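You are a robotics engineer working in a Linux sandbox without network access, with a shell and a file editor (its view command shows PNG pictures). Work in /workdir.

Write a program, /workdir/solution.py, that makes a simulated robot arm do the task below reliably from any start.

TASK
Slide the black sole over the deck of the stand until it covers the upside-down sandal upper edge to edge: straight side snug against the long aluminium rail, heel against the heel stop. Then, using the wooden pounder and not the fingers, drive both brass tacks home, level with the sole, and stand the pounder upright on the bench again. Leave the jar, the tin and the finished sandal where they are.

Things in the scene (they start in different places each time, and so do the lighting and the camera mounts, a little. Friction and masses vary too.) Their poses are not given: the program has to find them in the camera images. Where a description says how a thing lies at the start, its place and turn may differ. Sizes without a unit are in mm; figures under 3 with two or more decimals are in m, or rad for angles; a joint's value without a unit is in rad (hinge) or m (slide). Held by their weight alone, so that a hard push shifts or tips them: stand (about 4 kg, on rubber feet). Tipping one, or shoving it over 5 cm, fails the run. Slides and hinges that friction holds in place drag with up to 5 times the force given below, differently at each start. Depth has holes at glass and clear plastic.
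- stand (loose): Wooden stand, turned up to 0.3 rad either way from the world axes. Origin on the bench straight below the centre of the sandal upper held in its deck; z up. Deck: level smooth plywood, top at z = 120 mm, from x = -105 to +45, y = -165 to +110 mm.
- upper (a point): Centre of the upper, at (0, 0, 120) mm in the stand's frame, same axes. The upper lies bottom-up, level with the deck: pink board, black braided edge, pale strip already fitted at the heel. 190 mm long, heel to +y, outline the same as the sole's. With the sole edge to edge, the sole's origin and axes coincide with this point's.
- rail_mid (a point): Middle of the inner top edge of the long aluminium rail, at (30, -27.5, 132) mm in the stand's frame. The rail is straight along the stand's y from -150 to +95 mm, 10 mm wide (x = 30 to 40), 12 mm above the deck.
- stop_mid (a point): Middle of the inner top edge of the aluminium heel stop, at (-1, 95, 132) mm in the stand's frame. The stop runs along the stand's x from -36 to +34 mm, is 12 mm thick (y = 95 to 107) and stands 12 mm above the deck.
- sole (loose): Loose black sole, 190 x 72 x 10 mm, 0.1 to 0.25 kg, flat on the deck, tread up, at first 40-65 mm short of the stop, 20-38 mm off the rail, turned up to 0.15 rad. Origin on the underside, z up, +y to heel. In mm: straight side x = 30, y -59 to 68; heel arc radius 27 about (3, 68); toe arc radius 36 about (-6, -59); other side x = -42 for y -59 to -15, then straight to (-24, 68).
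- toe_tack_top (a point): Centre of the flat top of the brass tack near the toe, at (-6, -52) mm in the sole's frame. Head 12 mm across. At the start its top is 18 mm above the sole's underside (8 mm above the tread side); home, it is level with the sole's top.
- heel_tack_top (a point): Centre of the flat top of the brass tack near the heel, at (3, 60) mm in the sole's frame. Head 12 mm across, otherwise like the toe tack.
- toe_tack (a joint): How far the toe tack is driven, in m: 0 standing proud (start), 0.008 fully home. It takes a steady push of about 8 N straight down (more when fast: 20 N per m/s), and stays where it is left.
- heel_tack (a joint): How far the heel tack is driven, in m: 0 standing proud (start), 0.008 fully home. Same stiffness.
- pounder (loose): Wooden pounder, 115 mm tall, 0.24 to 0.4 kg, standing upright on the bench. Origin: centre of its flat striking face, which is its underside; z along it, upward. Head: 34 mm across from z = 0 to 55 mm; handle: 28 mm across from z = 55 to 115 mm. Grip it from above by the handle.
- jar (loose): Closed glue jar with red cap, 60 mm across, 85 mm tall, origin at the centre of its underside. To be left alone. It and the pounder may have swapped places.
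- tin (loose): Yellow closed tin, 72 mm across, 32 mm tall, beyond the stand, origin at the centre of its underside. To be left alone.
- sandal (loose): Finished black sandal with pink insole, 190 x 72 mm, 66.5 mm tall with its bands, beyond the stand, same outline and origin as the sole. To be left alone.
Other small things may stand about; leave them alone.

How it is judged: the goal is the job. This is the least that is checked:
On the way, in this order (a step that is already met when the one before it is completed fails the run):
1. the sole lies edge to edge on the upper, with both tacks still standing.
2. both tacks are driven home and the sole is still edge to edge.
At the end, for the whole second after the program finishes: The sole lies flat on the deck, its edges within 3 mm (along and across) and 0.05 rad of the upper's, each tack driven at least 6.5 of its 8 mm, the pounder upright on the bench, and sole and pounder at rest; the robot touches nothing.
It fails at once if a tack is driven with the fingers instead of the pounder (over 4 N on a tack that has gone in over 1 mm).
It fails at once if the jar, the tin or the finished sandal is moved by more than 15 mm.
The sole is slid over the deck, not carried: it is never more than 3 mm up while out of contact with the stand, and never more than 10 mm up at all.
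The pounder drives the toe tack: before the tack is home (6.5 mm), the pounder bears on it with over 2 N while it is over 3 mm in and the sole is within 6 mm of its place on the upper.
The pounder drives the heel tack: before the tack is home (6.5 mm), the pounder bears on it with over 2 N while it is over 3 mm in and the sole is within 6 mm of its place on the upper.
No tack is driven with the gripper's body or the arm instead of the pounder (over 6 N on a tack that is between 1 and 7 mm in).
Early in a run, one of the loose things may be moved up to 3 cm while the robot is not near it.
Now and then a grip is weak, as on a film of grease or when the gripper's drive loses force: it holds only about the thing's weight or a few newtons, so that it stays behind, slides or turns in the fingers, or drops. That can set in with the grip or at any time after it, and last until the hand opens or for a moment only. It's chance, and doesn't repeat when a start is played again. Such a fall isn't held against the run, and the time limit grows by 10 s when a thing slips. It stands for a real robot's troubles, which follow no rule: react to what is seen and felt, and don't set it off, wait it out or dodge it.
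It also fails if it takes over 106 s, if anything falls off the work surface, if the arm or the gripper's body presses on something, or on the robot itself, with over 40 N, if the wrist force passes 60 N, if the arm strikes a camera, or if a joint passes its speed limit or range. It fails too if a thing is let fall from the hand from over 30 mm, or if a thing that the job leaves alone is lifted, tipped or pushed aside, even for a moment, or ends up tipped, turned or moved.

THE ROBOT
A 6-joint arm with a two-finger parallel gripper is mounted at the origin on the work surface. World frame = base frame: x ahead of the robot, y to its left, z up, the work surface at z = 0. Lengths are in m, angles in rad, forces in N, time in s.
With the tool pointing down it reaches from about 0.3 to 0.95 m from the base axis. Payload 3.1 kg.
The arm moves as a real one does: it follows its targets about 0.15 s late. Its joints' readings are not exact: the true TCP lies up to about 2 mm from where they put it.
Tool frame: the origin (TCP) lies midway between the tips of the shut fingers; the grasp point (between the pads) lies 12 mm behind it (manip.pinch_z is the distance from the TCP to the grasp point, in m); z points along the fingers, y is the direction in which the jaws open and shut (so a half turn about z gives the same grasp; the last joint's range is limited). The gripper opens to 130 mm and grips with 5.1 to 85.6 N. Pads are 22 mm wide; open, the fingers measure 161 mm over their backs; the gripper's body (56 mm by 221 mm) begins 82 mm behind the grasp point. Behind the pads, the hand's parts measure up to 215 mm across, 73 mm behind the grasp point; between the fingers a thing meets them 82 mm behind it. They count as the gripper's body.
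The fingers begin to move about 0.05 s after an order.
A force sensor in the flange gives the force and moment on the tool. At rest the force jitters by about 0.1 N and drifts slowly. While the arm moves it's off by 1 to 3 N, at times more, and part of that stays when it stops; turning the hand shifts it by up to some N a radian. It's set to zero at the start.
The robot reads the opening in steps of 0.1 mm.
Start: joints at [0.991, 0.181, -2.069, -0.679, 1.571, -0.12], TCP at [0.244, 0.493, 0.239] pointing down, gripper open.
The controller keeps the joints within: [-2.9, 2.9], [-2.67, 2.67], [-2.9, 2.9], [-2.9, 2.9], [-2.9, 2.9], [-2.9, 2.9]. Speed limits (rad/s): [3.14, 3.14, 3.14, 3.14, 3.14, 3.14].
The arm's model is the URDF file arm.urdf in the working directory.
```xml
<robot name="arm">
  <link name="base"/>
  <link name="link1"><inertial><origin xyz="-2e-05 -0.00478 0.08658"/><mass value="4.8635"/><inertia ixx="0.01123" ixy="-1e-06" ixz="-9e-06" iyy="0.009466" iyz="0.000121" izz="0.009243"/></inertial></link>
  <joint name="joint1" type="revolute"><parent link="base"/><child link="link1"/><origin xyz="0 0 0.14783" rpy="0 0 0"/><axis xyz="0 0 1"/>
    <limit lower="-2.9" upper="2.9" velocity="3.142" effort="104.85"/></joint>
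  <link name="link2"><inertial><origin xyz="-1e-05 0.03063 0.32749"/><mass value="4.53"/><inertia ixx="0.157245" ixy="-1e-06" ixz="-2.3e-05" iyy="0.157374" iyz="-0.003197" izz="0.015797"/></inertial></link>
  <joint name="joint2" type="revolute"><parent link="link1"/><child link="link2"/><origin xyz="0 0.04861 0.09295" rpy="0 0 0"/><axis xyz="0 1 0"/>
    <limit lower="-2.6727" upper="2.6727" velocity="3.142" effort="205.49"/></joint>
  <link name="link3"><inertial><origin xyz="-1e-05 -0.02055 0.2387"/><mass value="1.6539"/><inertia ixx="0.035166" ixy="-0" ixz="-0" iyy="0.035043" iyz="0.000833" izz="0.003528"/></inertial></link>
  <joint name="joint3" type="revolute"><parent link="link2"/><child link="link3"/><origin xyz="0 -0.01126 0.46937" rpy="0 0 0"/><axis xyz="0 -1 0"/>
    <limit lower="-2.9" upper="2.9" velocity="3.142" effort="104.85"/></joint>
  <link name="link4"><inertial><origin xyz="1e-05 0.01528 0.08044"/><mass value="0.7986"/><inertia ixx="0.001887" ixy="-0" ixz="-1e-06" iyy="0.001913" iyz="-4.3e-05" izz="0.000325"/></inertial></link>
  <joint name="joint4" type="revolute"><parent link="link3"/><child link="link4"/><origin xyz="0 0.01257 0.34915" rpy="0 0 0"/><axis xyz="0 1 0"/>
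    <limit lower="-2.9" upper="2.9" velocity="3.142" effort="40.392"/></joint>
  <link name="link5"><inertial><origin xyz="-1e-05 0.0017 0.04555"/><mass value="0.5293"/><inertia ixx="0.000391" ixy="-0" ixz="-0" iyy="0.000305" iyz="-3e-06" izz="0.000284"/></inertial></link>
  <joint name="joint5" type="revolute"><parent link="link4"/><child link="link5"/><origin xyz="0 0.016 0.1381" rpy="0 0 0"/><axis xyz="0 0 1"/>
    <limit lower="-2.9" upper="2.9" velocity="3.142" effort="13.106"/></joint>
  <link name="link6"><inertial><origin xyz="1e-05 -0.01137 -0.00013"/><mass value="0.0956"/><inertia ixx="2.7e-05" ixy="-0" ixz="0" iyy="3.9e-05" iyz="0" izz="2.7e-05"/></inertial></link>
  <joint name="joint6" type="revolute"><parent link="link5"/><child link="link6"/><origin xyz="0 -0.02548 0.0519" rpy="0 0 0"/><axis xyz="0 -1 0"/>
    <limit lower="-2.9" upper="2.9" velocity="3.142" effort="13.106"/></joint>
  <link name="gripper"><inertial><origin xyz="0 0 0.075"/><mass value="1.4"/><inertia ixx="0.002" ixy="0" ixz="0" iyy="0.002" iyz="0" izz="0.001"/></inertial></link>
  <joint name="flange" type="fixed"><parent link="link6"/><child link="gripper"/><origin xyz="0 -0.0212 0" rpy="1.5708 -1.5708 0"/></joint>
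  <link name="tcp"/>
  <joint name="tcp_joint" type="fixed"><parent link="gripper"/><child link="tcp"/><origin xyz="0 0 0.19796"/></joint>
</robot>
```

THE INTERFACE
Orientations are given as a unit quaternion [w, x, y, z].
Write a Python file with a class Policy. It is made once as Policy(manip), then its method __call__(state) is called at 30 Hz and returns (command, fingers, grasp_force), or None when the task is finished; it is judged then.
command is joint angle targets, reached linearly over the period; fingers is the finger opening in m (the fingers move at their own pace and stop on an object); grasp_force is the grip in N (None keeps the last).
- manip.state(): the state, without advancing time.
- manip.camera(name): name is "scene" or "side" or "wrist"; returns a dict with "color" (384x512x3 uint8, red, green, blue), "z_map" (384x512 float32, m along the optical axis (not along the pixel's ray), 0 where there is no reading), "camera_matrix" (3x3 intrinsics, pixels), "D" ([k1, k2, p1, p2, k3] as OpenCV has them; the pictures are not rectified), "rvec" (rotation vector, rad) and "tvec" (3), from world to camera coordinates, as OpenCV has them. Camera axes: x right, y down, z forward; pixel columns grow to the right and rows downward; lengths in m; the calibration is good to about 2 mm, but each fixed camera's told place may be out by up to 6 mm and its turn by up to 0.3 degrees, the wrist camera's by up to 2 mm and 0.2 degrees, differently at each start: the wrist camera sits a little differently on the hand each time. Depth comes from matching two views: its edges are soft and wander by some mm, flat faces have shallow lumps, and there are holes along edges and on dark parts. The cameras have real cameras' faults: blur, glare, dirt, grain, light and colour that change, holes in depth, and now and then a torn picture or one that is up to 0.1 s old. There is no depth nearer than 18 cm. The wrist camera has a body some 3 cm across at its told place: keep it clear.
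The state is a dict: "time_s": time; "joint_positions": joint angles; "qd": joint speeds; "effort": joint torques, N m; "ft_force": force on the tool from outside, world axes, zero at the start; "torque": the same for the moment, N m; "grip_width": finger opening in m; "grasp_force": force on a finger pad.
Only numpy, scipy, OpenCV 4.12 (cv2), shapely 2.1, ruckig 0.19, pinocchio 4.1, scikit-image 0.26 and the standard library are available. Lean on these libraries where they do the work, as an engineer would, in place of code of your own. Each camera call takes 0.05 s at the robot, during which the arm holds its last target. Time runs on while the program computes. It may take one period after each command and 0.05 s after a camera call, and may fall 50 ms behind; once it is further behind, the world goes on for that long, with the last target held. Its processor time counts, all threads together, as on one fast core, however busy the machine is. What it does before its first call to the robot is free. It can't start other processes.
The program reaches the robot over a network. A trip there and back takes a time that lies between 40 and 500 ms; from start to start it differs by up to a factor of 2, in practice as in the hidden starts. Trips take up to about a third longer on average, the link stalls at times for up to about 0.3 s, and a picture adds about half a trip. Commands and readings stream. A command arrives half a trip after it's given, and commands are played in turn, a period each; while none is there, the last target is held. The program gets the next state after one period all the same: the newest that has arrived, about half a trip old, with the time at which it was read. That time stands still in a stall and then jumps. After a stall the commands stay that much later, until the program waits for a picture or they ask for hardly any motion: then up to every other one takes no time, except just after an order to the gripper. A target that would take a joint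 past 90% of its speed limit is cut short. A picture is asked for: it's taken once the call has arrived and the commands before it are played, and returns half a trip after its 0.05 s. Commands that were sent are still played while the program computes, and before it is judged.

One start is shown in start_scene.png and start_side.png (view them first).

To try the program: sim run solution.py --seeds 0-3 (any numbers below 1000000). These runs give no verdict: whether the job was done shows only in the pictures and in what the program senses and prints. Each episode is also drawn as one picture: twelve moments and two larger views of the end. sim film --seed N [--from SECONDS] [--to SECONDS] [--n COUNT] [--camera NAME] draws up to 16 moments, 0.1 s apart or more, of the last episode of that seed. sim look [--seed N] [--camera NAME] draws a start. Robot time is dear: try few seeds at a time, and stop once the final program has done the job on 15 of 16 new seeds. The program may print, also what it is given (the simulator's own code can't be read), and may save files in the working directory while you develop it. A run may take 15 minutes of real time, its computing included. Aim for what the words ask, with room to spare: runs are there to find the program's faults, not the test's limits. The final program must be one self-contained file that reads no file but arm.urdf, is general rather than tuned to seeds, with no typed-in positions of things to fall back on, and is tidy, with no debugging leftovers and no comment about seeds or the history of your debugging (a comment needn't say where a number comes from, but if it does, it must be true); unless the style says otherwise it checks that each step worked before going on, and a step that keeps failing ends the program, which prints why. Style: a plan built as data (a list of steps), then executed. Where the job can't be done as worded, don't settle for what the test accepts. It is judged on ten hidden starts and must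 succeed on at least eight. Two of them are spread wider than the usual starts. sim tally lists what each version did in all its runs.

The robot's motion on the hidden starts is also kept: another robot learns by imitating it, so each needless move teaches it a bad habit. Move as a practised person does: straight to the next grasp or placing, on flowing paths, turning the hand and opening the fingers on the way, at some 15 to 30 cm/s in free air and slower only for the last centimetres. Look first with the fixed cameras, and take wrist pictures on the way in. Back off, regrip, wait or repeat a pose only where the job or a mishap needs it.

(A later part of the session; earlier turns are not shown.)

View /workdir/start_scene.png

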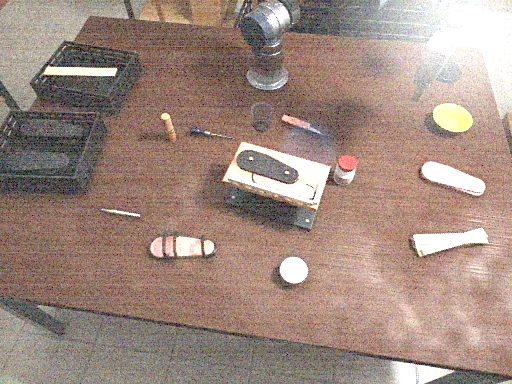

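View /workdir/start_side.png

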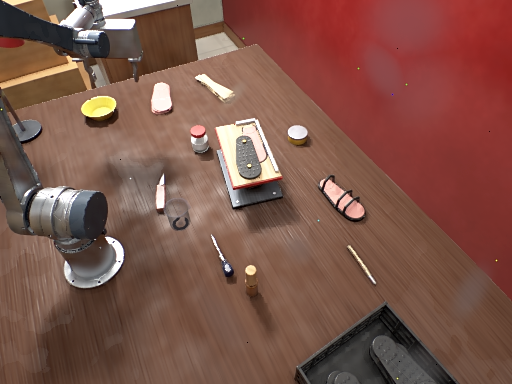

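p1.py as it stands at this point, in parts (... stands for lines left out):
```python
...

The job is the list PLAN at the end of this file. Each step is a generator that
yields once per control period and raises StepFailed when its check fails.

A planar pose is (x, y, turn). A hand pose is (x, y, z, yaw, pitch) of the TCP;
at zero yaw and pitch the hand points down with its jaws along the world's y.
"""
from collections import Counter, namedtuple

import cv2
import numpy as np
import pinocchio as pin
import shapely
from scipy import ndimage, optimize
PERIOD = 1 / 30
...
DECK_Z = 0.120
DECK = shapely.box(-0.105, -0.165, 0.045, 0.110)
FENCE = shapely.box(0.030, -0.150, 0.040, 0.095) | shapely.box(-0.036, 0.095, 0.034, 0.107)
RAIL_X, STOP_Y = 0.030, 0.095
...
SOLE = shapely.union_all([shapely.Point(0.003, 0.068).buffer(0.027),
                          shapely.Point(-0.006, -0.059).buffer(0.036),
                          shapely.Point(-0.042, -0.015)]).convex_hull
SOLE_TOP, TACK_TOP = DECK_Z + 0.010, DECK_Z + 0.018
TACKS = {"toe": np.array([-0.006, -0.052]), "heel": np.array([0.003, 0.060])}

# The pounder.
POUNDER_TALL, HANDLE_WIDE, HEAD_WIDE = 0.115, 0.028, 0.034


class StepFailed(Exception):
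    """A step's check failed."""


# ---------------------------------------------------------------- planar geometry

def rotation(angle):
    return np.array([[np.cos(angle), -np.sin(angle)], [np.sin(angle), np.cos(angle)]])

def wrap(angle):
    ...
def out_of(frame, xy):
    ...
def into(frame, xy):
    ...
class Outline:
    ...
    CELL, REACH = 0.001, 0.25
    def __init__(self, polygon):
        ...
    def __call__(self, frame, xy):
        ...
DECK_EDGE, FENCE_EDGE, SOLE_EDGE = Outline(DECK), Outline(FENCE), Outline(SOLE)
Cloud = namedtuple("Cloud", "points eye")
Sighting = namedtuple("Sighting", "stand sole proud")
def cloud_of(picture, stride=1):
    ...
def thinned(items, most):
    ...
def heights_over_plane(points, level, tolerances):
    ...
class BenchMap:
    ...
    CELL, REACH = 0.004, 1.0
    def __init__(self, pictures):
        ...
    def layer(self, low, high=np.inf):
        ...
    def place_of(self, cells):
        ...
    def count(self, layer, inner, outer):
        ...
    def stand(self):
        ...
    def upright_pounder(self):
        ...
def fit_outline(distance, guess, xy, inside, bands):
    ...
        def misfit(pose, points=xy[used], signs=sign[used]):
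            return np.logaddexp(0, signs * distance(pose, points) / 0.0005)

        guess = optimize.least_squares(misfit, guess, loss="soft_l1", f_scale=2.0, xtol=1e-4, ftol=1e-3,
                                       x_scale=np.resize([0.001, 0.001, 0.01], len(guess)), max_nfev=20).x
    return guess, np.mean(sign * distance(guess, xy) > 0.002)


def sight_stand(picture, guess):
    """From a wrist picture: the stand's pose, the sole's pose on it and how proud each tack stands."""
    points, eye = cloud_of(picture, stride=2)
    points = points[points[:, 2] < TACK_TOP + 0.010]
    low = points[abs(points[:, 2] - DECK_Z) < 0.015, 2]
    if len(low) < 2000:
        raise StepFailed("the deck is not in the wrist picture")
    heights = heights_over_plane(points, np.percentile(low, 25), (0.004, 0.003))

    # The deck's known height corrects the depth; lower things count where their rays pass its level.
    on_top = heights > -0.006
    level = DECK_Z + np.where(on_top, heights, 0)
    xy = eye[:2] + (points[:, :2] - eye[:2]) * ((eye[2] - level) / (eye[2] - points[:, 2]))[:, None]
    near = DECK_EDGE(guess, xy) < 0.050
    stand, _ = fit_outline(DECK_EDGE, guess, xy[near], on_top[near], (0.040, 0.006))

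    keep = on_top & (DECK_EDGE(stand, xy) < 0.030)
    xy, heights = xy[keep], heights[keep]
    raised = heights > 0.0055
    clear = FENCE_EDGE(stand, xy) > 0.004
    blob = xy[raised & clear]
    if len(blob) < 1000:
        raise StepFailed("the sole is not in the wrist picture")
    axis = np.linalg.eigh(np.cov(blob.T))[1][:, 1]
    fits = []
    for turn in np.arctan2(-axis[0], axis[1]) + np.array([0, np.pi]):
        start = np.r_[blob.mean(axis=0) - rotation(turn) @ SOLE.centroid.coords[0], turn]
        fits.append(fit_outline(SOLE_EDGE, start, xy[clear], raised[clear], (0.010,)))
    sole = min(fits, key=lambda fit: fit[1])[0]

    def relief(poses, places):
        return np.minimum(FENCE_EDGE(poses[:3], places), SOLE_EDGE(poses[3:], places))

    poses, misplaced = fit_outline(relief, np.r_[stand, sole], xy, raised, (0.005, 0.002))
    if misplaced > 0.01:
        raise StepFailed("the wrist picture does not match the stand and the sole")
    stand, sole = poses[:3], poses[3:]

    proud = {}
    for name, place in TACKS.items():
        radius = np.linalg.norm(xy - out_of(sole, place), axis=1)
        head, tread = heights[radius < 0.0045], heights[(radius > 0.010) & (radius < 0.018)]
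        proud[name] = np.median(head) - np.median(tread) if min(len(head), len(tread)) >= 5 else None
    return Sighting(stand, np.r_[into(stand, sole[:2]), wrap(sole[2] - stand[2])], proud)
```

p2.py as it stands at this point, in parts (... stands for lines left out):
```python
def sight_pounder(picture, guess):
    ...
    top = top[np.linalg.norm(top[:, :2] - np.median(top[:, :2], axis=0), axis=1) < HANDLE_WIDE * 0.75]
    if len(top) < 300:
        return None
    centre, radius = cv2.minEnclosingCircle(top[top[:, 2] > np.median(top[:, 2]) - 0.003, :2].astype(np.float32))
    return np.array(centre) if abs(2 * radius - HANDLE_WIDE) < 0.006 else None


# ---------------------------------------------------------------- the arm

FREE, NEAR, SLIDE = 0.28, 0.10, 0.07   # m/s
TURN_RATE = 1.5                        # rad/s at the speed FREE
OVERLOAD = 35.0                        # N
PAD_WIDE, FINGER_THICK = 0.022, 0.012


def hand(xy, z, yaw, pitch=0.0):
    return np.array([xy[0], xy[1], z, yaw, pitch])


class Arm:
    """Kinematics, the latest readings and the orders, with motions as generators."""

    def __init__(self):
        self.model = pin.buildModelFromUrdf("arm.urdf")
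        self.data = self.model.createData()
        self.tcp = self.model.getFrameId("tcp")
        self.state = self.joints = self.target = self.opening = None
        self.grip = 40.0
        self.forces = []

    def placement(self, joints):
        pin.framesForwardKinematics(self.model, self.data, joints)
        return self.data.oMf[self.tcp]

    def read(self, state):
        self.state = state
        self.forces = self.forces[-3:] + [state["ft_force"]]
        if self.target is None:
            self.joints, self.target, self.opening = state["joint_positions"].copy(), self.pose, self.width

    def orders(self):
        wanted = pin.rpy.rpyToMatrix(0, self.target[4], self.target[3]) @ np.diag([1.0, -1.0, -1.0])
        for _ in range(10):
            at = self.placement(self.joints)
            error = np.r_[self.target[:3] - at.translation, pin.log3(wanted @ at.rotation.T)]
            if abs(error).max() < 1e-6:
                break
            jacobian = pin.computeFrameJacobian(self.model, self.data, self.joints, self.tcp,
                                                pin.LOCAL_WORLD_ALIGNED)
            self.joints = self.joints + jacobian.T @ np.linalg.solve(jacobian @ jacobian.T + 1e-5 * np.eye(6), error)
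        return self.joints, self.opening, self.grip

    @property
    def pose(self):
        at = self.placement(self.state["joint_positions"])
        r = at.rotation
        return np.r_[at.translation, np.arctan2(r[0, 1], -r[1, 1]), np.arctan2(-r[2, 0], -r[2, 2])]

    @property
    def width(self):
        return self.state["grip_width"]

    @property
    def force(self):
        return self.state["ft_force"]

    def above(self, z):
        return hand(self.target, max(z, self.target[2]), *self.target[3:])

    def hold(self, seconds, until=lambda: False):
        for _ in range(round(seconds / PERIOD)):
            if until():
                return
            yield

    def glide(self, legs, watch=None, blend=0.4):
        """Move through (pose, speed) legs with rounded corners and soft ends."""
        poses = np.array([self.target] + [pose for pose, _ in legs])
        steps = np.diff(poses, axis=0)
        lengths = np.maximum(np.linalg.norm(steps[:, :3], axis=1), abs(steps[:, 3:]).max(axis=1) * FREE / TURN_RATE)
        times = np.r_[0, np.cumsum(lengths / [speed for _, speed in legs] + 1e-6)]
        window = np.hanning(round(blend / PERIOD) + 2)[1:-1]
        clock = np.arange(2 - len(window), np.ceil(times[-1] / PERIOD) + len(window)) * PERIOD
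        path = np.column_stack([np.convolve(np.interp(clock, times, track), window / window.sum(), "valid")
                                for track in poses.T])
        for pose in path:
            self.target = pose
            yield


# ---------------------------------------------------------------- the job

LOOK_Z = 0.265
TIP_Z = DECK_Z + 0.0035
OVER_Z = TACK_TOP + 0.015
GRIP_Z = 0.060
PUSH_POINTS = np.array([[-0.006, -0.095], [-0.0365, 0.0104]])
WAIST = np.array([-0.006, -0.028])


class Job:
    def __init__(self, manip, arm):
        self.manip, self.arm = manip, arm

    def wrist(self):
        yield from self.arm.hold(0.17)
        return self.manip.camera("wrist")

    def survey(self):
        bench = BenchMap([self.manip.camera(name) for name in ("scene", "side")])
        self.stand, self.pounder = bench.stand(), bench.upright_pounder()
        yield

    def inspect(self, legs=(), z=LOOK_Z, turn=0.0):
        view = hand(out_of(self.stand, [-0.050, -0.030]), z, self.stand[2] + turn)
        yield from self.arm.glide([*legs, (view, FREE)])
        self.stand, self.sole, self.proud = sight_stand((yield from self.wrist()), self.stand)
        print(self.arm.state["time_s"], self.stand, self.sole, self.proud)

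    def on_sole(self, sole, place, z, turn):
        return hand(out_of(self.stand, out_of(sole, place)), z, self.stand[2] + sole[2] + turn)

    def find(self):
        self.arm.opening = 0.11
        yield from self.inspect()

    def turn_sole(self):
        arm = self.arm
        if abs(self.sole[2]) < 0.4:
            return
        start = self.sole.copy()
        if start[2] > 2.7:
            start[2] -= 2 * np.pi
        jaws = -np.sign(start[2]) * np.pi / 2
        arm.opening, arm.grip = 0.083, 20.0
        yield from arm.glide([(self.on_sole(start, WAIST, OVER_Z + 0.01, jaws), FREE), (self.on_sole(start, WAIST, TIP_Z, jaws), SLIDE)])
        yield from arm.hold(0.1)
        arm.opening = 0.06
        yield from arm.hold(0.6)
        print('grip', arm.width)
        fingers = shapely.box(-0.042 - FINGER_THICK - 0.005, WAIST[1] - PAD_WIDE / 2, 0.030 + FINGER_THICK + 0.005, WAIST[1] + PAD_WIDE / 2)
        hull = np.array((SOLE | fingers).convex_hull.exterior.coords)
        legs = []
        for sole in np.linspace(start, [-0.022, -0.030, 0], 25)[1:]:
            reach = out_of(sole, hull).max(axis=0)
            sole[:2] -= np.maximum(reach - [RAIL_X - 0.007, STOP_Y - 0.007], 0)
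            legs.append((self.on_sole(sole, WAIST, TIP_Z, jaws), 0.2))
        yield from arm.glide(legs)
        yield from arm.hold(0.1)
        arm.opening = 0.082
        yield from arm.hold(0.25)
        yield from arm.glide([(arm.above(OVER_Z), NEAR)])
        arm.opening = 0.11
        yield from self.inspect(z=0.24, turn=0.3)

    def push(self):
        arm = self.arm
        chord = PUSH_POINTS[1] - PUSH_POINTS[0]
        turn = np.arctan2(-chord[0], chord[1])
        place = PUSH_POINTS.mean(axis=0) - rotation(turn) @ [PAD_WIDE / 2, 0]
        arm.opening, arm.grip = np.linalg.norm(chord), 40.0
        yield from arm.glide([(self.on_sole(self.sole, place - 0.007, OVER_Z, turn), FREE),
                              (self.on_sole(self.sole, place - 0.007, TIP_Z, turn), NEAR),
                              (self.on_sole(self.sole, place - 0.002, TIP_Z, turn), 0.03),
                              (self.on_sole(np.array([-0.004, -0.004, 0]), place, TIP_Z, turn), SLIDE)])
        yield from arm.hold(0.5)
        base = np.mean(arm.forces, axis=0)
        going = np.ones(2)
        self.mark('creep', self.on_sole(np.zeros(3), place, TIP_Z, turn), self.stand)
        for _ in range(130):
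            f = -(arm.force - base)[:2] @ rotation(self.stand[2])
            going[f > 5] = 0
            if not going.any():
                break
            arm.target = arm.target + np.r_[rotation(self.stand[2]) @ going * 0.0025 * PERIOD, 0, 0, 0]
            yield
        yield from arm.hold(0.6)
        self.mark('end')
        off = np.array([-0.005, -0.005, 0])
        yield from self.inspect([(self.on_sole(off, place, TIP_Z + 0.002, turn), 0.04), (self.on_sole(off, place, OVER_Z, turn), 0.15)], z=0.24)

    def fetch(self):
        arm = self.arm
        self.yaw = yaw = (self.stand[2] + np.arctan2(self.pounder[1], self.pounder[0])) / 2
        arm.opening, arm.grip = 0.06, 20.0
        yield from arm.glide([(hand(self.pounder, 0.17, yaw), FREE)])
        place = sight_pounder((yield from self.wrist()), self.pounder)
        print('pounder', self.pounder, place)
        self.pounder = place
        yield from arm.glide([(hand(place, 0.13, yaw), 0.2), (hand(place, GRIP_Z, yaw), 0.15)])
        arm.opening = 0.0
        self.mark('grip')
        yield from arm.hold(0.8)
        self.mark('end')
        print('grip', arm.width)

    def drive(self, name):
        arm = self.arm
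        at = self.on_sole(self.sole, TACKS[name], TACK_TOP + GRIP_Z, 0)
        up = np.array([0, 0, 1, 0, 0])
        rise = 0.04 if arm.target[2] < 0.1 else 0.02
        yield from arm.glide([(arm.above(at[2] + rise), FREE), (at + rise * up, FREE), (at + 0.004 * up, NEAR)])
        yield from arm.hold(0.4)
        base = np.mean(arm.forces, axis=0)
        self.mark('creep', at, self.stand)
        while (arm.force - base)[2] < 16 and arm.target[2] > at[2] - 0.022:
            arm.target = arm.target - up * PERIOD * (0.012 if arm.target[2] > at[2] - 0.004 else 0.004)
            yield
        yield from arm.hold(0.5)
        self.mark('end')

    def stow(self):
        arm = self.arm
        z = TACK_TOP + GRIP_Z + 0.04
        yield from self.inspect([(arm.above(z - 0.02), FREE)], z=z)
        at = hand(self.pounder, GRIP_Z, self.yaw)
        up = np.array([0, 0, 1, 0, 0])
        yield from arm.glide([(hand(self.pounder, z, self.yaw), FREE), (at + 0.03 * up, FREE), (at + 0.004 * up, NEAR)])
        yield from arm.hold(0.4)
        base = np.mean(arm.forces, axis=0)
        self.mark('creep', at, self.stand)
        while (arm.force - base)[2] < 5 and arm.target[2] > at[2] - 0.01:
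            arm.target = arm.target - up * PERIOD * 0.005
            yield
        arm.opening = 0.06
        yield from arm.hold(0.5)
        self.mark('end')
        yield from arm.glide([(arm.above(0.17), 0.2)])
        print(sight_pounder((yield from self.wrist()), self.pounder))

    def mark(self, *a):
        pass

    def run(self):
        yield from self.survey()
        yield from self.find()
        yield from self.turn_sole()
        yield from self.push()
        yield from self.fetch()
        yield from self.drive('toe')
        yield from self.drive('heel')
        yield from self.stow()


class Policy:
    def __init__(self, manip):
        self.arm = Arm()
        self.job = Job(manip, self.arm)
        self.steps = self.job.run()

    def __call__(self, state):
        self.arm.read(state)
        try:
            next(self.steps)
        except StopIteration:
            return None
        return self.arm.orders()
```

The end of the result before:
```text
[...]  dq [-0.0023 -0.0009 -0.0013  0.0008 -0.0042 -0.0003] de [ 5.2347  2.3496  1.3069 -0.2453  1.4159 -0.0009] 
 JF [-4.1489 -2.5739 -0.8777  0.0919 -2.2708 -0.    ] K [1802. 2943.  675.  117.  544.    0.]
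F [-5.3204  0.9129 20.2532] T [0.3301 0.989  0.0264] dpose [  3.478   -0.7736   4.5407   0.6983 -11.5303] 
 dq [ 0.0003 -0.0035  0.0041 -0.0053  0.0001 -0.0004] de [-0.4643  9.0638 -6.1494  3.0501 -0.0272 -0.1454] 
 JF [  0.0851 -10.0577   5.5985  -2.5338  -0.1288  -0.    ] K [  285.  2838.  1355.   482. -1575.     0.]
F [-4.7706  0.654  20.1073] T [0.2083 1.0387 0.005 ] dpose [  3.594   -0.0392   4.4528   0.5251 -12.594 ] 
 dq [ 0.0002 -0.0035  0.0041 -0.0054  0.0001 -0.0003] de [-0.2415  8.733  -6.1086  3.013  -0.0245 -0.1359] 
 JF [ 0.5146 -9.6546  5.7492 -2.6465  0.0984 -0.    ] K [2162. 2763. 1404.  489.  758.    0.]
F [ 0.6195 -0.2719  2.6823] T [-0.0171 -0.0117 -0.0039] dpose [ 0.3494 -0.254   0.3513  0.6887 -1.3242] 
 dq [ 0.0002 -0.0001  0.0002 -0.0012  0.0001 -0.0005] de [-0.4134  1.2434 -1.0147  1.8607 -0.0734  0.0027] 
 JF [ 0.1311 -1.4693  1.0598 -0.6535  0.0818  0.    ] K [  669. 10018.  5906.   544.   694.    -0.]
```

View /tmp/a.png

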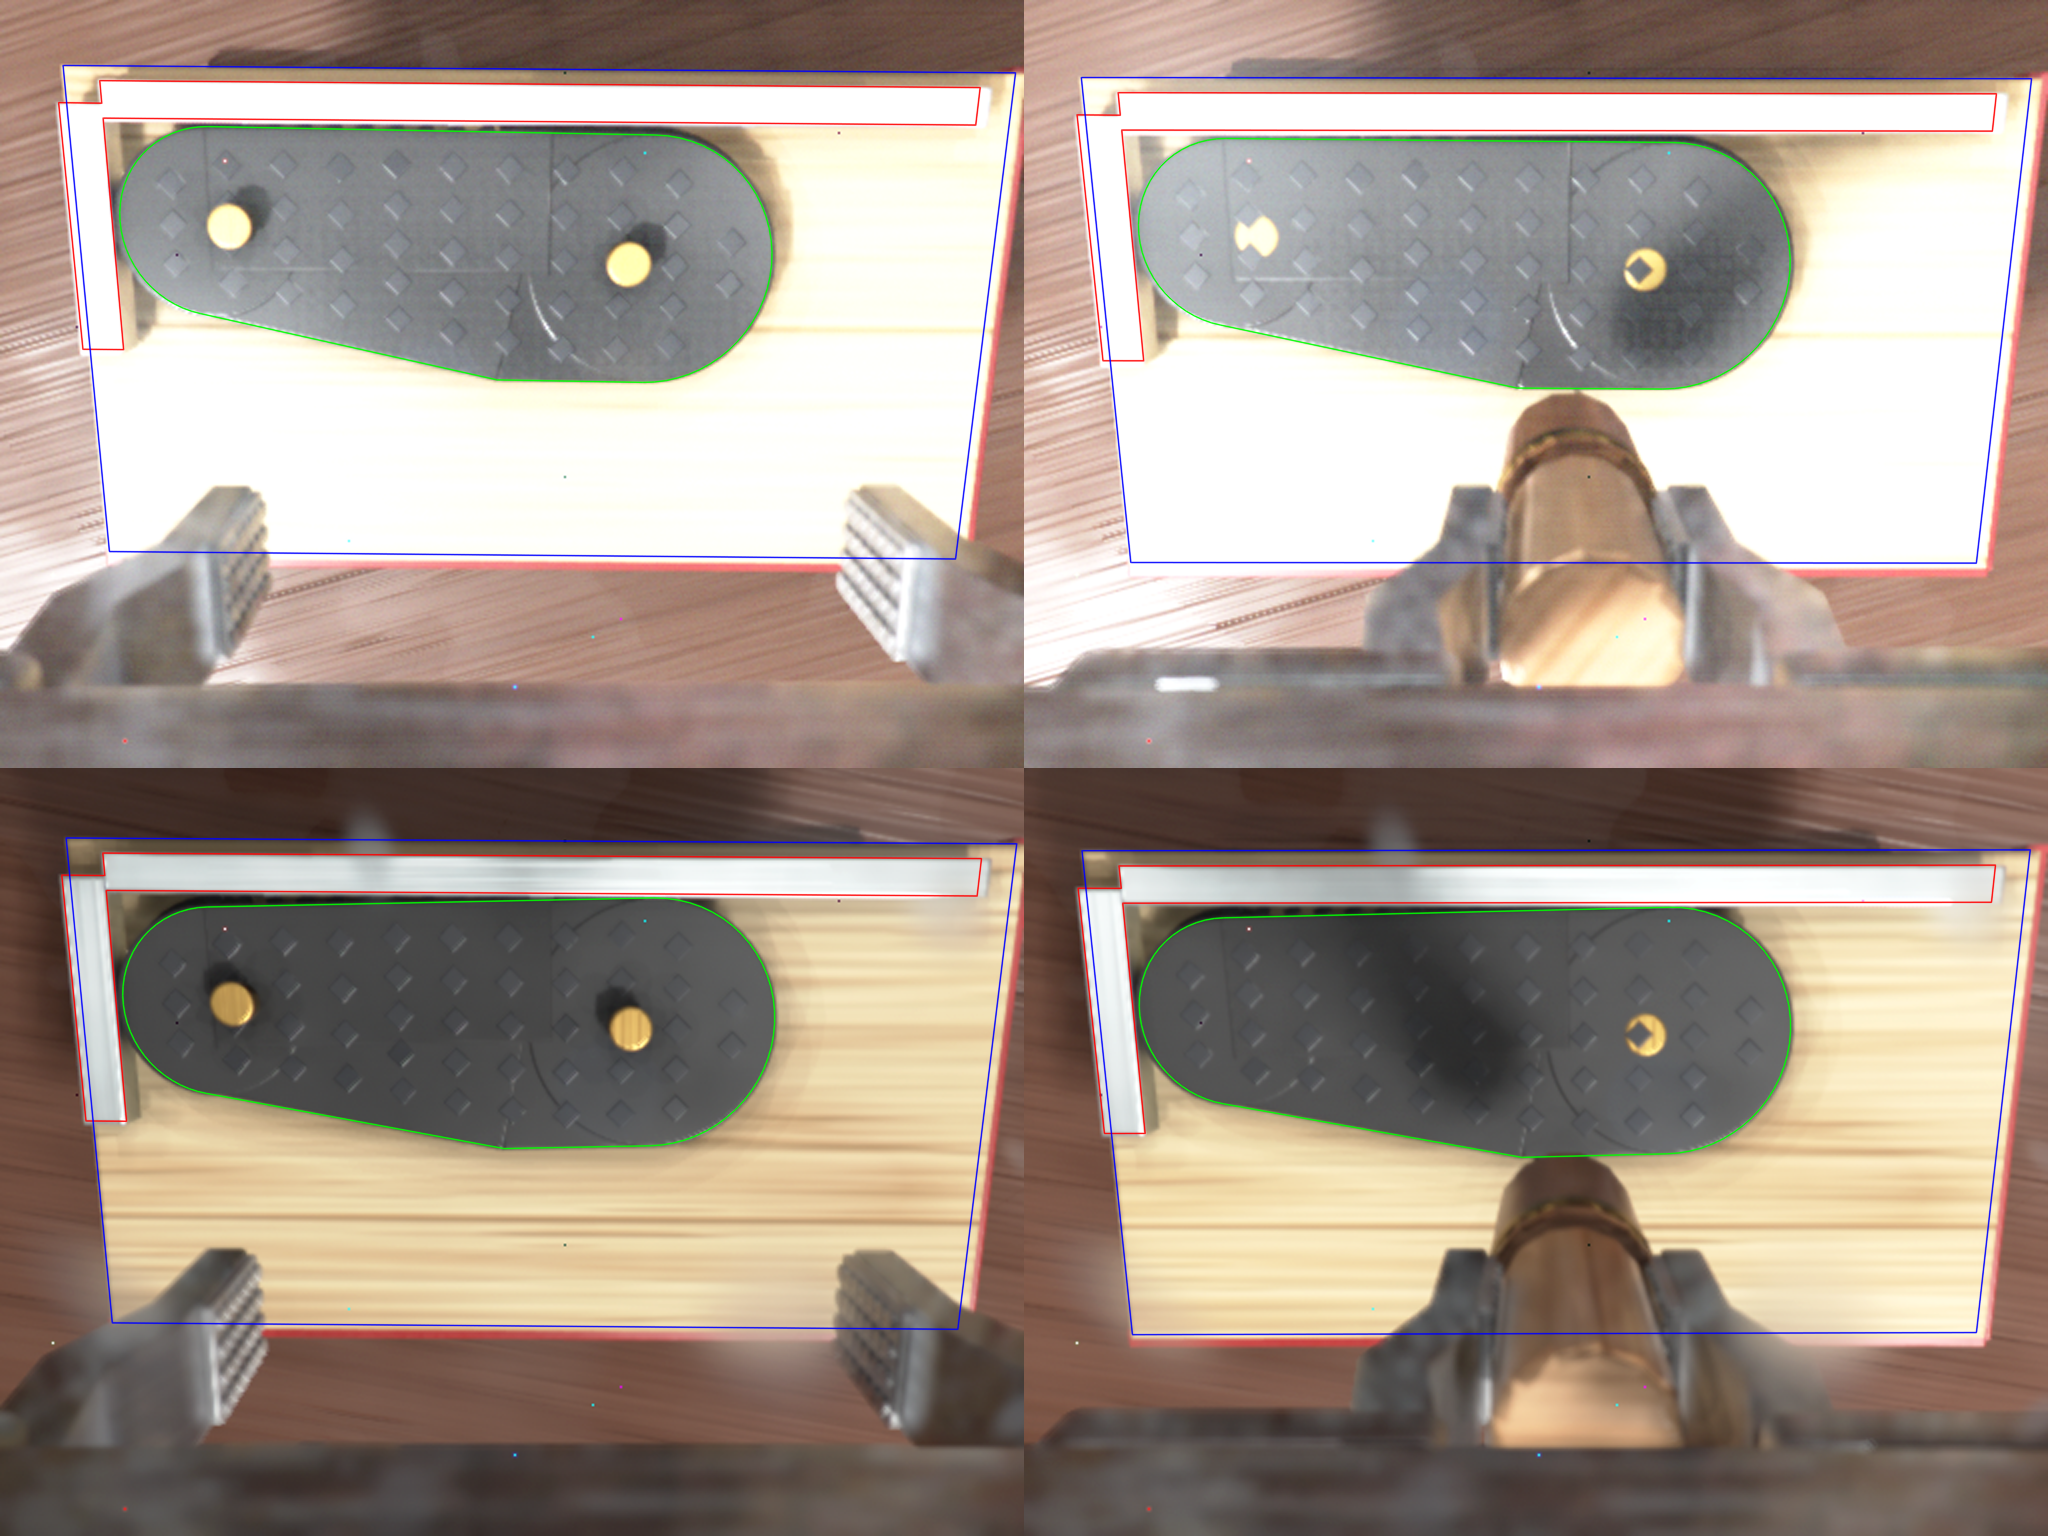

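```bash
cd /workdir; python3 - <<'E'
s=open('p1.py').read()
a=s.index("    # The deck's known height"); b=s.index("    near = DECK_EDGE")
s=s[:a]+'''    # Things below the deck count where their rays pass its level.
    on_top = heights > -0.006
    level = points[:, 2] - np.where(on_top, 0, heights)
    xy = eye[:2] + (points[:, :2] - eye[:2]) * ((eye[2] - level) / (eye[2] - points[:, 2]))[:, None]
'''+s[b:]
s=s.replace("def sight_stand(picture, guess):","def sight_stand(picture, guess, held_at=None):")
s=s.replace('''    points = points[points[:, 2] < TACK_TOP + 0.010]
''','''    points = points[points[:, 2] < TACK_TOP + 0.010]
    if held_at is not None:
        points = points[(np.linalg.norm(points[:, :2] - held_at, axis=1) > HEAD_WIDE * 0.7)
                        | (points[:, 2] < SOLE_TOP + 0.005)]
''')
s=s.replace('''    """A step's check failed."""
''','''    """A step's check failed. `resume` names the step to go back to, if not the plan's choice."""

    def __init__(self, why, resume=None):
        super().__init__(why)
        self.resume = resume
''').replace("from collections import Counter, namedtuple","from collections import Counter, deque, namedtuple")
open('p1.py','w').write(s)
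s=open('p2.py').read()
s=s[:s.index("# ---------------------------------------------------------------- the arm")]
s+='''# ---------------------------------------------------------------- the arm

FREE, NEAR, SLIDE = 0.28, 0.10, 0.08   # m/s
TURN_RATE = 1.5                        # rad/s that match the speed FREE
KNOCK = 18.0                           # N that stop a move which should meet nothing
PAD_WIDE, FINGER_THICK = 0.022, 0.012
JOINT_GIVE = 1 / np.array([0.8, 1.0, 0.5, 0.2, 0.2, 0.2])   # the joints' relative compliance
UP = np.array([0.0, 0.0, 1.0, 0.0, 0.0])


def hand(xy, z, yaw, pitch=0.0):
    return np.array([xy[0], xy[1], z, yaw, pitch])


class Arm:
    """Kinematics, the latest readings and the orders, with motions as generators."""

    def __init__(self):
        self.model = pin.buildModelFromUrdf("arm.urdf")
        self.data = self.model.createData()
        self.tcp = self.model.getFrameId("tcp")
        self.state = self.joints = self.target = self.opening = self.grip = None
        self.fresh = True        # whether the latest reading is a new one
        self.held_up_at = None   # height at which the tool bears on something
        self.forces = deque(maxlen=8)

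    def placement(self, joints):
        pin.framesForwardKinematics(self.model, self.data, joints)
        return self.data.oMf[self.tcp]

    def jacobian(self):
        return pin.computeFrameJacobian(self.model, self.data, self.joints, self.tcp, pin.LOCAL_WORLD_ALIGNED)

    def read(self, state):
        self.fresh = self.state is None or state["time_s"] > self.state["time_s"]
        self.state = state
        self.forces.append(state["ft_force"])
        if self.target is None:
            self.joints, self.target, self.opening = state["joint_positions"].copy(), self.pose, self.width

    def orders(self):
        wanted = pin.rpy.rpyToMatrix(0, self.target[4], self.target[3]) @ np.diag([1.0, -1.0, -1.0])
        for _ in range(10):
            at = self.placement(self.joints)
            error = np.r_[self.target[:3] - at.translation, pin.log3(wanted @ at.rotation.T)]
            if abs(error).max() < 1e-6:
                break
            self.joints = self.joints + np.linalg.lstsq(self.jacobian(), error, rcond=1e-3)[0]
        return self.joints + self.bracing(), self.opening, self.grip

    def bracing(self):
        """Joint offsets that keep the tool from skewing sideways while it is pressed down."""
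        if self.held_up_at is None or self.target[2] >= self.held_up_at:
            self.held_up_at = None
            return 0.0
        jacobian = self.jacobian()
        give = JOINT_GIVE * jacobian[2]
        straight_up = np.linalg.solve(jacobian, np.eye(6)[2])
        return (self.held_up_at - self.target[2]) * (straight_up - give / (jacobian[2] @ give))

    @property
    def pose(self):
        at = self.placement(self.state["joint_positions"])
        r = at.rotation
        return np.r_[at.translation, np.arctan2(r[0, 1], -r[1, 1]), np.arctan2(-r[2, 0], -r[2, 2])]

    @property
    def width(self):
        return self.state["grip_width"]

    def force_since(self, zero):
        return (self.forces[-1] + self.forces[-2]) / 2 - zero

    def force_zero(self):
        return np.median(self.forces, axis=0)

    def above(self, z):
        return hand(self.target, max(z, self.target[2]), *self.target[3:])

    def hold(self, seconds, until=lambda: False):
        for _ in range(round(seconds / PERIOD)):
            if until():
                return
            yield

    def glide(self, legs, until=lambda: False, blend=0.4):
        """Move through (pose, speed) legs with rounded corners; True if `until` cut the move short."""
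        poses = np.array([self.target] + [pose for pose, _ in legs])
        steps = abs(np.diff(poses, axis=0))
        lengths = np.maximum(np.linalg.norm(steps[:, :3], axis=1), steps[:, 3:].max(axis=1) * FREE / TURN_RATE)
        times = np.r_[0, np.cumsum(lengths / [speed for _, speed in legs] + 1e-6)]
        window = np.hanning(round(blend / PERIOD) + 2)[1:-1]
        clock = np.arange(2 - len(window), np.ceil(times[-1] / PERIOD) + len(window)) * PERIOD
        path = np.column_stack([np.convolve(np.interp(clock, times, track), window / window.sum(), "valid")
                                for track in poses.T])
        for pose in path:
            if until():
                return True
            self.target = pose
            yield
        return False

    def relax(self):
        """Bring the target back to where the hand is."""
        yield from self.glide([(self.pose, 2 * FREE)], blend=0.1)

    def feel(self, velocity, normal, force, reach, zero):
        """Creep until `force` resists along `normal`, and stay there; False if nothing is within `reach`."""
        normal = np.r_[normal, 0, 0]
        for _ in range(round(reach / (velocity @ normal[:3]) / PERIOD)):
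            if -self.force_since(zero) @ normal[:3] > force:
                self.target = self.target + normal * min(0, (self.pose - self.target) @ normal + 0.0005)
                return True
            self.target = self.target + np.r_[velocity, 0, 0] * PERIOD
            yield
            while not self.fresh:
                yield
        return False

    def close_fingers(self, grip):
        """Shut the fingers and wait until they have come to a stop."""
        start, widths = self.width, deque(maxlen=3)
        self.opening, self.grip = 0.0, grip

        def stopped():
            if self.fresh:
                widths.append(self.width)
            return len(widths) == 3 and max(widths) < start - 0.002 and np.ptp(widths) < 0.0005

        yield from self.hold(1.5, stopped)

    def open_fingers(self, opening):
        """Open the fingers and wait until they have let go."""
        clear = min(self.width + 0.003, opening - 0.001)
        self.opening = opening
        yield from self.hold(1.0, lambda: self.width > clear)


# ---------------------------------------------------------------- the job

TIP_Z = DECK_Z + 0.0035       # fingertips beside the sole
OVER_Z = TACK_TOP + 0.012     # fingertips clear of all that is on the deck
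VIEW_Z, WIDE_VIEW_Z = 0.235, 0.265
GRIP_Z = 0.060                # fingertips over the pounder's face: just above the head's shoulder
CARRY_GRIP, FIRM_GRIP = 15.0, 55.0   # N; the lighter grip slips before a knock can overload the wrist
MOST_PRESS = 46.0             # N

# Pad edges at the toe and on the slanted side: their pushes cross near the sole's centre of mass.
PUSH_POINTS = np.array([[-0.006, -0.095], [-0.0365, 0.0104]])
PUSH_SPAN = np.linalg.norm(PUSH_POINTS[1] - PUSH_POINTS[0])
PUSH_TURN = np.arctan2(*(PUSH_POINTS[1] - PUSH_POINTS[0]) * [-1, 1])
PUSH_PLACE = PUSH_POINTS.mean(axis=0) - rotation(PUSH_TURN) @ [PAD_WIDE / 2, 0]
WAIST, WAIST_WIDE = np.array([-0.006, -0.028]), 0.072   # where the sole's sides are parallel


class Job:
    """The steps, and what is known of the scene."""

    def __init__(self, manip, arm):
        self.manip, self.arm = manip, arm
        self.stand = self.sole = self.pounder = None
        self.driven = set()
        self.holding = False
        self.hang = GRIP_Z      # from the TCP down to the held pounder's face

    def mark(self, *a):
        pass

    def on_sole(self, sole, place, z, turn):
        return hand(out_of(self.stand, out_of(sole, place)), z, self.stand[2] + sole[2] + turn)

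    def dropped(self):
        return self.holding and self.arm.width < HANDLE_WIDE - 0.008

    def mind_pounder(self):
        if self.dropped():
            self.holding = False
            raise StepFailed("the pounder slipped out of the fingers", resume="find the pounder")

    def move(self, legs):
        """Glide, watching for knocks and for the loss of the pounder."""
        arm = self.arm
        zero = arm.force_zero() if arm.held_up_at is None else self.unloaded
        armed = False

        def knocked():
            nonlocal armed
            over = np.linalg.norm(arm.force_since(zero)) > KNOCK
            armed = armed or not over
            return armed and over

        if (yield from arm.glide(legs, lambda: self.dropped() or knocked())):
            yield from arm.relax()
            self.mind_pounder()
            raise StepFailed("the hand met something on its way")

    def wrist_reading(self, read):
        """Let the hand settle and read a wrist picture; take another if it is spoilt."""
        yield from self.arm.hold(0.17)
        for tries_left in (2, 1, 0):
            try:
                return read(self.manip.camera("wrist"))
            except StepFailed as e:
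                print('retake', e)
                if not tries_left:
                    raise
            yield

    def view_stand(self, legs, z, turn):
        view = hand(out_of(self.stand, [-0.050, -0.025]), z, self.stand[2] + turn)
        yield from self.move([*legs, (view, FREE)])
        held_at = view[:2] if self.holding else None
        self.stand, self.sole, proud = yield from self.wrist_reading(
            lambda picture: sight_stand(picture, self.stand, held_at))
        print(self.arm.state["time_s"], self.stand, self.sole, {k: v and round(float(v), 4) for k, v in proud.items()})
        for name, height in proud.items():
            if height is not None:
                (self.driven.add if height < 0.0012 else self.driven.discard)(name)

    def sole_within(self, gap, turn):
        return abs(self.sole[:2]).max() < gap and abs(self.sole[2]) < turn

    def survey(self):
        yield
        bench = BenchMap([self.manip.camera(name) for name in ("scene", "side")])
        self.stand, self.pounder = bench.stand(), bench.upright_pounder()
        if self.pounder is None:
            raise StepFailed("the pounder is not to be seen")
        print('pounder in stand', into(self.stand, self.pounder))

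    def look_at_stand(self):
        if self.holding:
            yield from self.put_pounder_back()
        self.arm.opening = PUSH_SPAN
        yield from self.view_stand([(self.arm.above(OVER_Z + 0.030), FREE)], WIDE_VIEW_Z, 0.0)

    def turn_sole(self):
        arm = self.arm
        if abs(self.sole[2]) < 0.4:
            return
        start = self.sole.copy()
        if start[2] > 2.7:
            start[2] -= 2 * np.pi
        jaws = -np.sign(start[2]) * np.pi / 2
        opening = WAIST_WIDE + 0.011
        half = np.array([opening / 2 + FINGER_THICK, PAD_WIDE / 2])
        fingers = shapely.box(*WAIST - half, *WAIST + half)
        print('rail gap', RAIL_X - out_of(start, np.array(fingers.exterior.coords))[:, 0].max())
        arm.opening = opening
        yield from self.move([(self.on_sole(start, WAIST, OVER_Z + 0.010, jaws), FREE),
                              (self.on_sole(start, WAIST, TIP_Z, jaws), SLIDE)])
        yield from arm.hold(0.1)
        yield from arm.close_fingers(CARRY_GRIP)
        if abs(arm.width - WAIST_WIDE) > 0.005:
            yield from arm.open_fingers(opening)
            raise StepFailed("the fingers missed the sole's waist")
        hull = np.array((SOLE | fingers).convex_hull.exterior.coords)
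        legs = []
        for sole in np.linspace(start, [-0.022, -0.030, 0], 25)[1:]:
            sole[:2] -= np.maximum(out_of(sole, hull).max(axis=0) - [RAIL_X - 0.007, STOP_Y - 0.007], 0)
            legs.append((self.on_sole(sole, WAIST, TIP_Z, jaws), 0.22))
        self.mark('creep', legs[-1][0], self.stand)
        yield from self.move(legs)
        self.mark('end')
        yield from arm.hold(0.1)
        yield from arm.open_fingers(opening)
        yield from self.view_stand([(arm.above(OVER_Z + 0.010), 0.15)], VIEW_Z, PUSH_TURN)
        if abs(self.sole[2]) >= 0.4:
            raise StepFailed("the sole did not turn with the hand")

    def slide_sole(self):
        arm = self.arm
        if self.sole_within(0.0015, 0.02):
            return

        def beside(sole, shy, z=TIP_Z):
            return self.on_sole(np.array(sole), PUSH_PLACE - shy, z, PUSH_TURN)

        arm.opening, arm.grip = PUSH_SPAN, FIRM_GRIP
        short = np.minimum([-0.0045, -0.012], self.sole[:2] + 0.002)
        short = np.array([-0.0045, -0.012 if self.sole[1] < -0.012 else -0.008, 0])
        yield from self.move([(beside(self.sole, 0.008, OVER_Z), FREE), (beside(self.sole, 0.008), SLIDE),
                              (beside(self.sole, 0.004), 0.04), (beside(short, 0.0), SLIDE)])
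        across, along = np.c_[rotation(self.stand[2]).T, [0, 0]]
        self.mark('creep', beside([0, 0, 0], 0), self.stand)
        zero = arm.force_zero()
        yield from arm.feel(0.008 * across + 0.005 * along, across, 3.0, 0.013, zero)
        yield from arm.feel(0.009 * along, along, 6.0, 0.020, zero)
        self.mark('end')
        yield from arm.open_fingers(PUSH_SPAN + 0.012)
        yield from self.view_stand([(arm.above(OVER_Z), 0.15)], VIEW_Z, PUSH_TURN / 2)
        if not self.sole_within(0.002, 0.025):
            raise StepFailed("the sole is not snug in the corner")

    def find_pounder(self):
        arm = self.arm
        if self.holding:
            yield from self.put_pounder_back()
        yaw = self.stand[2] + PUSH_TURN / 2
        arm.opening = 0.07
        yield from self.move([(arm.above(OVER_Z), FREE), (hand(self.pounder - rotation(yaw) @ [0.015, 0], 0.18, yaw), FREE)])
        place = yield from self.wrist_reading(lambda picture: sight_pounder(picture, self.pounder))
        print('pounder', self.pounder, place)
        if place is None:
            raise StepFailed("the pounder is not where it stood")
        self.pounder = place

    def take_pounder(self):
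        arm = self.arm
        yaw = arm.target[3]
        arm.opening = 0.055
        yield from self.move([(hand(self.pounder, POUNDER_TALL + 0.020, yaw), 0.2), (hand(self.pounder, GRIP_Z, yaw), 0.15)])
        yield from arm.hold(0.1)
        yield from arm.close_fingers(CARRY_GRIP)
        if abs(arm.width - HANDLE_WIDE) > 0.003:
            yield from arm.open_fingers(0.055)
            raise StepFailed("the fingers missed the pounder's handle")
        self.holding, self.hang = True, GRIP_Z

    def arch(self, on_bench, over_deck):
        """Waypoints from a pose on the bench that reach the height of `over_deck` before the deck."""
        line = np.linspace(on_bench, over_deck, 30)
        top = line[np.argmax(DECK_EDGE(self.stand, line[:, :2]) < 0.060)]
        return [on_bench + 0.090 * UP, hand(top, over_deck[2], *top[3:])]

    def touch_down(self, legs, zero):
        """Glide down through `legs`, stopping where the pounder's face lands if that is sooner."""
        arm = self.arm
        if (yield from arm.glide(legs, lambda: self.dropped() or self.landed(zero))):
            yield from arm.relax()
        self.mind_pounder()

    def drive_tack(self):
        arm = self.arm
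        standing = [self.on_sole(self.sole, TACKS[name], TACK_TOP + self.hang, 0) for name in TACKS]
        left = [(np.linalg.norm(at[:2] - arm.target[:2]), name, at) for name, at in zip(TACKS, standing)
                if name not in self.driven]
        if not left:
            return
        _, name, at = min(left)
        at[3] = arm.target[3]
        if arm.target[2] < DECK_Z:
            over = at + 0.035 * UP
            route = self.arch(arm.target, over)
        else:
            over = at + 0.022 * UP
            route = [arm.above(over[2])]
        self.mark('creep', at, self.stand)
        zero = yield from self.bring_down([(pose, FREE) for pose in route + [over]], at + 0.005 * UP)
        yield from self.press(at[2], zero)
        self.mark('end')
        self.driven.add(name)

    def bring_down(self, legs, near):
        """Carry the pounder along `legs` and lower it to `near`, or until it lands. Returns the force's zero."""
        arm = self.arm
        zero = arm.force_zero() if arm.held_up_at is None else self.unloaded
        armed = False

        def stopped():
            nonlocal armed
            over = np.linalg.norm(arm.force_since(zero)) > 12
            armed = armed or not over
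            return armed and over

        if (yield from arm.glide([*legs, (near, NEAR)], lambda: self.dropped() or stopped())):
            yield from arm.relax()
            self.mind_pounder()
            print('landed early', arm.pose - near)
            if np.linalg.norm((arm.pose - near)[:2]) > 0.008:
                raise StepFailed("the pounder met something on its way")
            return zero
        return arm.force_zero()

    def press(self, top, zero):
        """Push down until the tack has given way and the force rises again as the face meets the sole."""
        arm = self.arm
        self.unloaded = zero
        loaded, peak = [], 0
        while True:
            force, z = arm.force_since(zero)[2], arm.pose[2]
            if force > 5.0:
                arm.grip = FIRM_GRIP
                loaded.append((z, force))
            sliding = [f for height, f in loaded if height > z + 0.0015]
            if sliding and loaded[0][0] - z > 0.0055 and force > sliding[-1] + 5.0 or force > MOST_PRESS:
                break
            self.mind_pounder()
            if z < TACK_TOP + GRIP_Z - 0.025:
                raise StepFailed("the pounder met nothing firm over the tack")
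            speed = 0.016 * (1 - max(force, 0) / (MOST_PRESS + 6))
            arm.target = arm.target - UP * speed * PERIOD * arm.fresh
            arm.held_up_at = z - 0.2 * speed
            yield
        print('press', round(force, 1), sliding[-1:], loaded[0][0] - z, z - SOLE_TOP)
        self.hang, arm.grip = z - SOLE_TOP, CARRY_GRIP

    def check_work(self):
        z = TACK_TOP + self.hang + 0.035
        yield from self.view_stand([(self.arm.above(z - 0.015), FREE)], z, self.arm.target[3] - self.stand[2])
        self.mind_pounder()
        if not self.sole_within(0.0025, 0.035):
            raise StepFailed("the sole has shifted", resume="look at the stand")
        if len(self.driven) < len(TACKS):
            raise StepFailed("a tack still stands proud")

    def put_pounder_back(self):
        arm = self.arm
        at = hand(self.pounder, self.hang, arm.target[3])
        start = arm.above(TACK_TOP + self.hang + 0.020)
        route = [start, *self.arch(at, start)[::-1], at + 0.030 * UP]
        self.mark('creep', at, self.stand)
        zero = yield from self.bring_down([(pose, FREE) for pose in route], at + 0.005 * UP)
        down = np.array([0, 0, -1.0])
        yield from arm.feel(0.015 * down, down, 4.0, 0.020, zero)
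        self.mark('end')
        self.mind_pounder()
        self.holding = False
        yield from arm.open_fingers(0.06)
        yield from self.move([(arm.above(0.17), 0.2)])
        place = yield from self.wrist_reading(lambda picture: sight_pounder(picture, self.pounder))
        print('final', place)
        if place is None:
            raise StepFailed("the pounder is not standing upright", resume="find the pounder")


# ---------------------------------------------------------------- the plan

Step = namedtuple("Step", "name action on_failure")

PLAN = [
    Step("survey the bench", Job.survey, "survey the bench"),
    Step("look at the stand", Job.look_at_stand, "survey the bench"),
    Step("turn the sole heel first", Job.turn_sole, "look at the stand"),
    Step("slide the sole into the corner", Job.slide_sole, "look at the stand"),
    Step("find the pounder", Job.find_pounder, "find the pounder"),
    Step("take the pounder", Job.take_pounder, "find the pounder"),
    Step("drive the nearer tack", Job.drive_tack, "find the pounder"),
    Step("drive the other tack", Job.drive_tack, "find the pounder"),
    Step("check sole and tacks", Job.check_work, "find the pounder"),
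    Step("put the pounder back", Job.put_pounder_back, "find the pounder"),
]
MOST_FAILURES = 4


def execute(plan, job):
    """Run the steps in turn, going back after a failure; give up on a step that keeps failing."""
    names = [step.name for step in plan]
    failures = Counter()
    index = 0
    while index < len(plan):
        step = plan[index]
        try:
            yield from step.action(job)
            index += 1
        except StepFailed as failure:
            failures[step.name] += 1
            print(f"{job.arm.state['time_s']:.1f} s, {step.name}: {failure}")
            if failures[step.name] == MOST_FAILURES:
                print(f"Giving up: '{step.name}' failed {MOST_FAILURES} times.")
                return
            index = names.index(failure.resume or step.on_failure)
    print("Done: sole in place, both tacks home, pounder upright on the bench.")


class Policy:
    def __init__(self, manip):
        self.arm = Arm()
        self.job = Job(manip, self.arm)
        self.progress = execute(PLAN, self.job)

    def __call__(self, state):
        self.arm.read(state)
        try:
            next(self.progress)
        except StopIteration:
            return None
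        return self.arm.orders()
'''
open('p2.py','w').write(s)
E
cat p1.py p2.py wrap.py > dev.py; sim run dev.py --seeds 2,14,22,42
```

```text
seed 2: ran (56.39 s)
  peaks (forces smoothed over 0.04 s; joint_speed as a share of its limit): {'wrist_N': 26.8, 'joint_speed': 0.51}
  printed:
    pounder in stand [ 0.1315 -0.3651]
    2.5 [ 0.4988  0.1056 -0.2342] [-0.0368 -0.0318 -2.8325] {'toe': 0.008, 'heel': 0.0079}
    rail gap 0.015275456764729654
    9.5333 [ 0.4987  0.105  -0.2352] [-0.028  -0.0264  0.0061] {'toe': 0.0079, 'heel': 0.0078}
    15.05 [ 0.4988  0.1053 -0.2342] [-0.0093  0.0013 -0.1394] {'toe': 0.0079, 'heel': 0.0078}
    15.1 s, slide the sole into the corner: the sole is not snug in the corner
    15.9167 [ 0.4987  0.1054 -0.2336] [-0.0094  0.0013 -0.137 ] {'toe': 0.0077, 'heel': 0.0078}
    21.0583 [ 0.4987  0.1051 -0.2341] [ 0.      0.0003 -0.0036] {'toe': 0.0078, 'heel': 0.0078}
    pounder [ 0.538 -0.274] [ 0.5481 -0.2716]
    press 18.1 [np.float64(12.521490303445361)] 0.00800137364194864 0.06663187834430012
    press 16.1 [np.float64(9.191732793845603)] 0.007855603440756836 0.06646882721103217
    31.2 s, check sole and tacks: the hand met something on its way
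    landed early [-0.0334  0.4291  0.1362  0.0019  0.004 ]
    31.7 s, find the pounder: the pounder met something on its way
    final [ 0.5458 -0.2729]
    pounder [ 0.5481 -0.2716] [ 0.5458 -0.2727]
    41.5 [ 0.4989  0.1051 -0.235 ] [-0.0001  0.0007 -0.001 ] {'toe': 0.0002, 'heel': 0.0}
    45.2 s, put the pounder back: the hand met something on its way
    pounder [ 0.5458 -0.2727] [ 0.5477 -0.2742]
    50.4667 [ 0.4988  0.105  -0.2346] [-0.0001  0.0007 -0.0069] {'toe': 0.0, 'heel': -0.0002}
    final [ 0.5483 -0.2745]
    Done: sole in place, both tacks home, pounder upright on the bench.
    log data/run_23784093.pkl
seed 14: ran (32.59 s)
  peaks (forces smoothed over 0.04 s; joint_speed as a share of its limit): {'wrist_N': 31.91, 'joint_speed': 0.3}
  printed:
    pounder in stand [-0.1276  0.1611]
    2.95 [0.6617 0.1196 0.228 ] [-0.027  -0.0521  0.0626] {'toe': 0.0077, 'heel': 0.0078}
    9.1833 [0.6619 0.119  0.2259] [-0.001   0.0002  0.0152] {'toe': 0.0075, 'heel': 0.0077}
    pounder [0.506 0.254] [0.5288 0.2443]
    press 17.8 [np.float64(12.43588029822651)] 0.00810239204737273 0.06090618401017606
    press 13.1 [np.float64(7.96754624165588)] 0.007910937084452285 0.06049536075838377
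    18.7 s, check sole and tacks: the hand met something on its way
    landed early [ 0.1348 -0.1757  0.1307 -0.002   0.0059]
    19.1 s, find the pounder: the pounder met something on its way
    22.3 s, find the pounder: the hand met something on its way
    23.1 s, find the pounder: the hand met something on its way
    pounder [0.5288 0.2443] [0.5252 0.2431]
    27.5083 [0.6616 0.1182 0.2315] [-0.0012 -0.0002  0.0153] {'toe': -0.0, 'heel': 0.0002}
    30.8 s, put the pounder back: the hand met something on its way
    31.2 s, find the pounder: the hand met something on its way
    Giving up: 'find the pounder' failed 4 times.
    log data/run_23737942.pkl
seed 22: ran (35.83 s)
  peaks (forces smoothed over 0.04 s; joint_speed as a share of its limit): {'wrist_N': 24.93, 'joint_speed': 0.5}
  printed:
    pounder in stand [0.0103 0.4706]
    3.4333 [ 0.5552 -0.0879  0.1046] [-0.0337 -0.052  -3.0844] {'toe': 0.0079, 'heel': 0.0076}
    rail gap 0.005274394448033536
    11.3833 [ 0.5552 -0.0883  0.1068] [-0.0246 -0.0284 -0.0011] {'toe': 0.008, 'heel': 0.0078}
    17.2167 [ 0.5551 -0.0882  0.1074] [-0.0001  0.0004 -0.0037] {'toe': 0.0078, 'heel': 0.0077}
    pounder [0.514 0.382] [0.5355 0.3662]
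    press 17.0 [np.float64(11.873227521438892)] 0.008075133523375161 0.060516464574777634
    press 18.0 [np.float64(11.97553004102929)] 0.007994436444716951 0.06005700435878114
    29.275 [ 0.5552 -0.0882  0.1064] [-0.0002  0.0005 -0.001 ] {'toe': 0.0003, 'heel': 0.0001}
    final [0.5338 0.3667]
    Done: sole in place, both tacks home, pounder upright on the bench.
    log data/run_23740976.pkl
seed 42: ran (27.98 s, 0.06 s of it while the program computed)
  peaks (forces smoothed over 0.04 s; joint_speed as a share of its limit): {'wrist_N': 21.67, 'joint_speed': 0.3}
  printed:
    pounder in stand [-0.282  -0.4161]
    2.975 [0.6562 0.1375 0.1314] [-0.037  -0.0409  0.0845] {'toe': 0.0079, 'heel': 0.0077}
    8.9167 [0.6559 0.1375 0.131 ] [-0.0002 -0.     -0.0048] {'toe': 0.0079, 'heel': 0.0075}
    pounder [ 0.434 -0.314] [ 0.4401 -0.3339]
    press 17.2 [np.float64(12.155884415608217)] 0.008041224231891991 0.06080740196156162
    press 18.1 [np.float64(11.849415414229615)] 0.008106874849985596 0.06045351551099945
    21.3 [0.656  0.1375 0.1311] [-0.0003 -0.0004 -0.0015] {'toe': 0.0001, 'heel': 0.0001}
    final [ 0.4409 -0.3362]
    Done: sole in place, both tacks home, pounder upright on the bench.
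    log data/run_23729103.pkl
seed 2 drawn, picture: /workdir/pics/film_11_2.png
seed 14 drawn, picture: /workdir/pics/film_11_14.png
seed 22 drawn, picture: /workdir/pics/film_11_22.png
seed 42 drawn, picture: /workdir/pics/film_11_42.png
4 run
```

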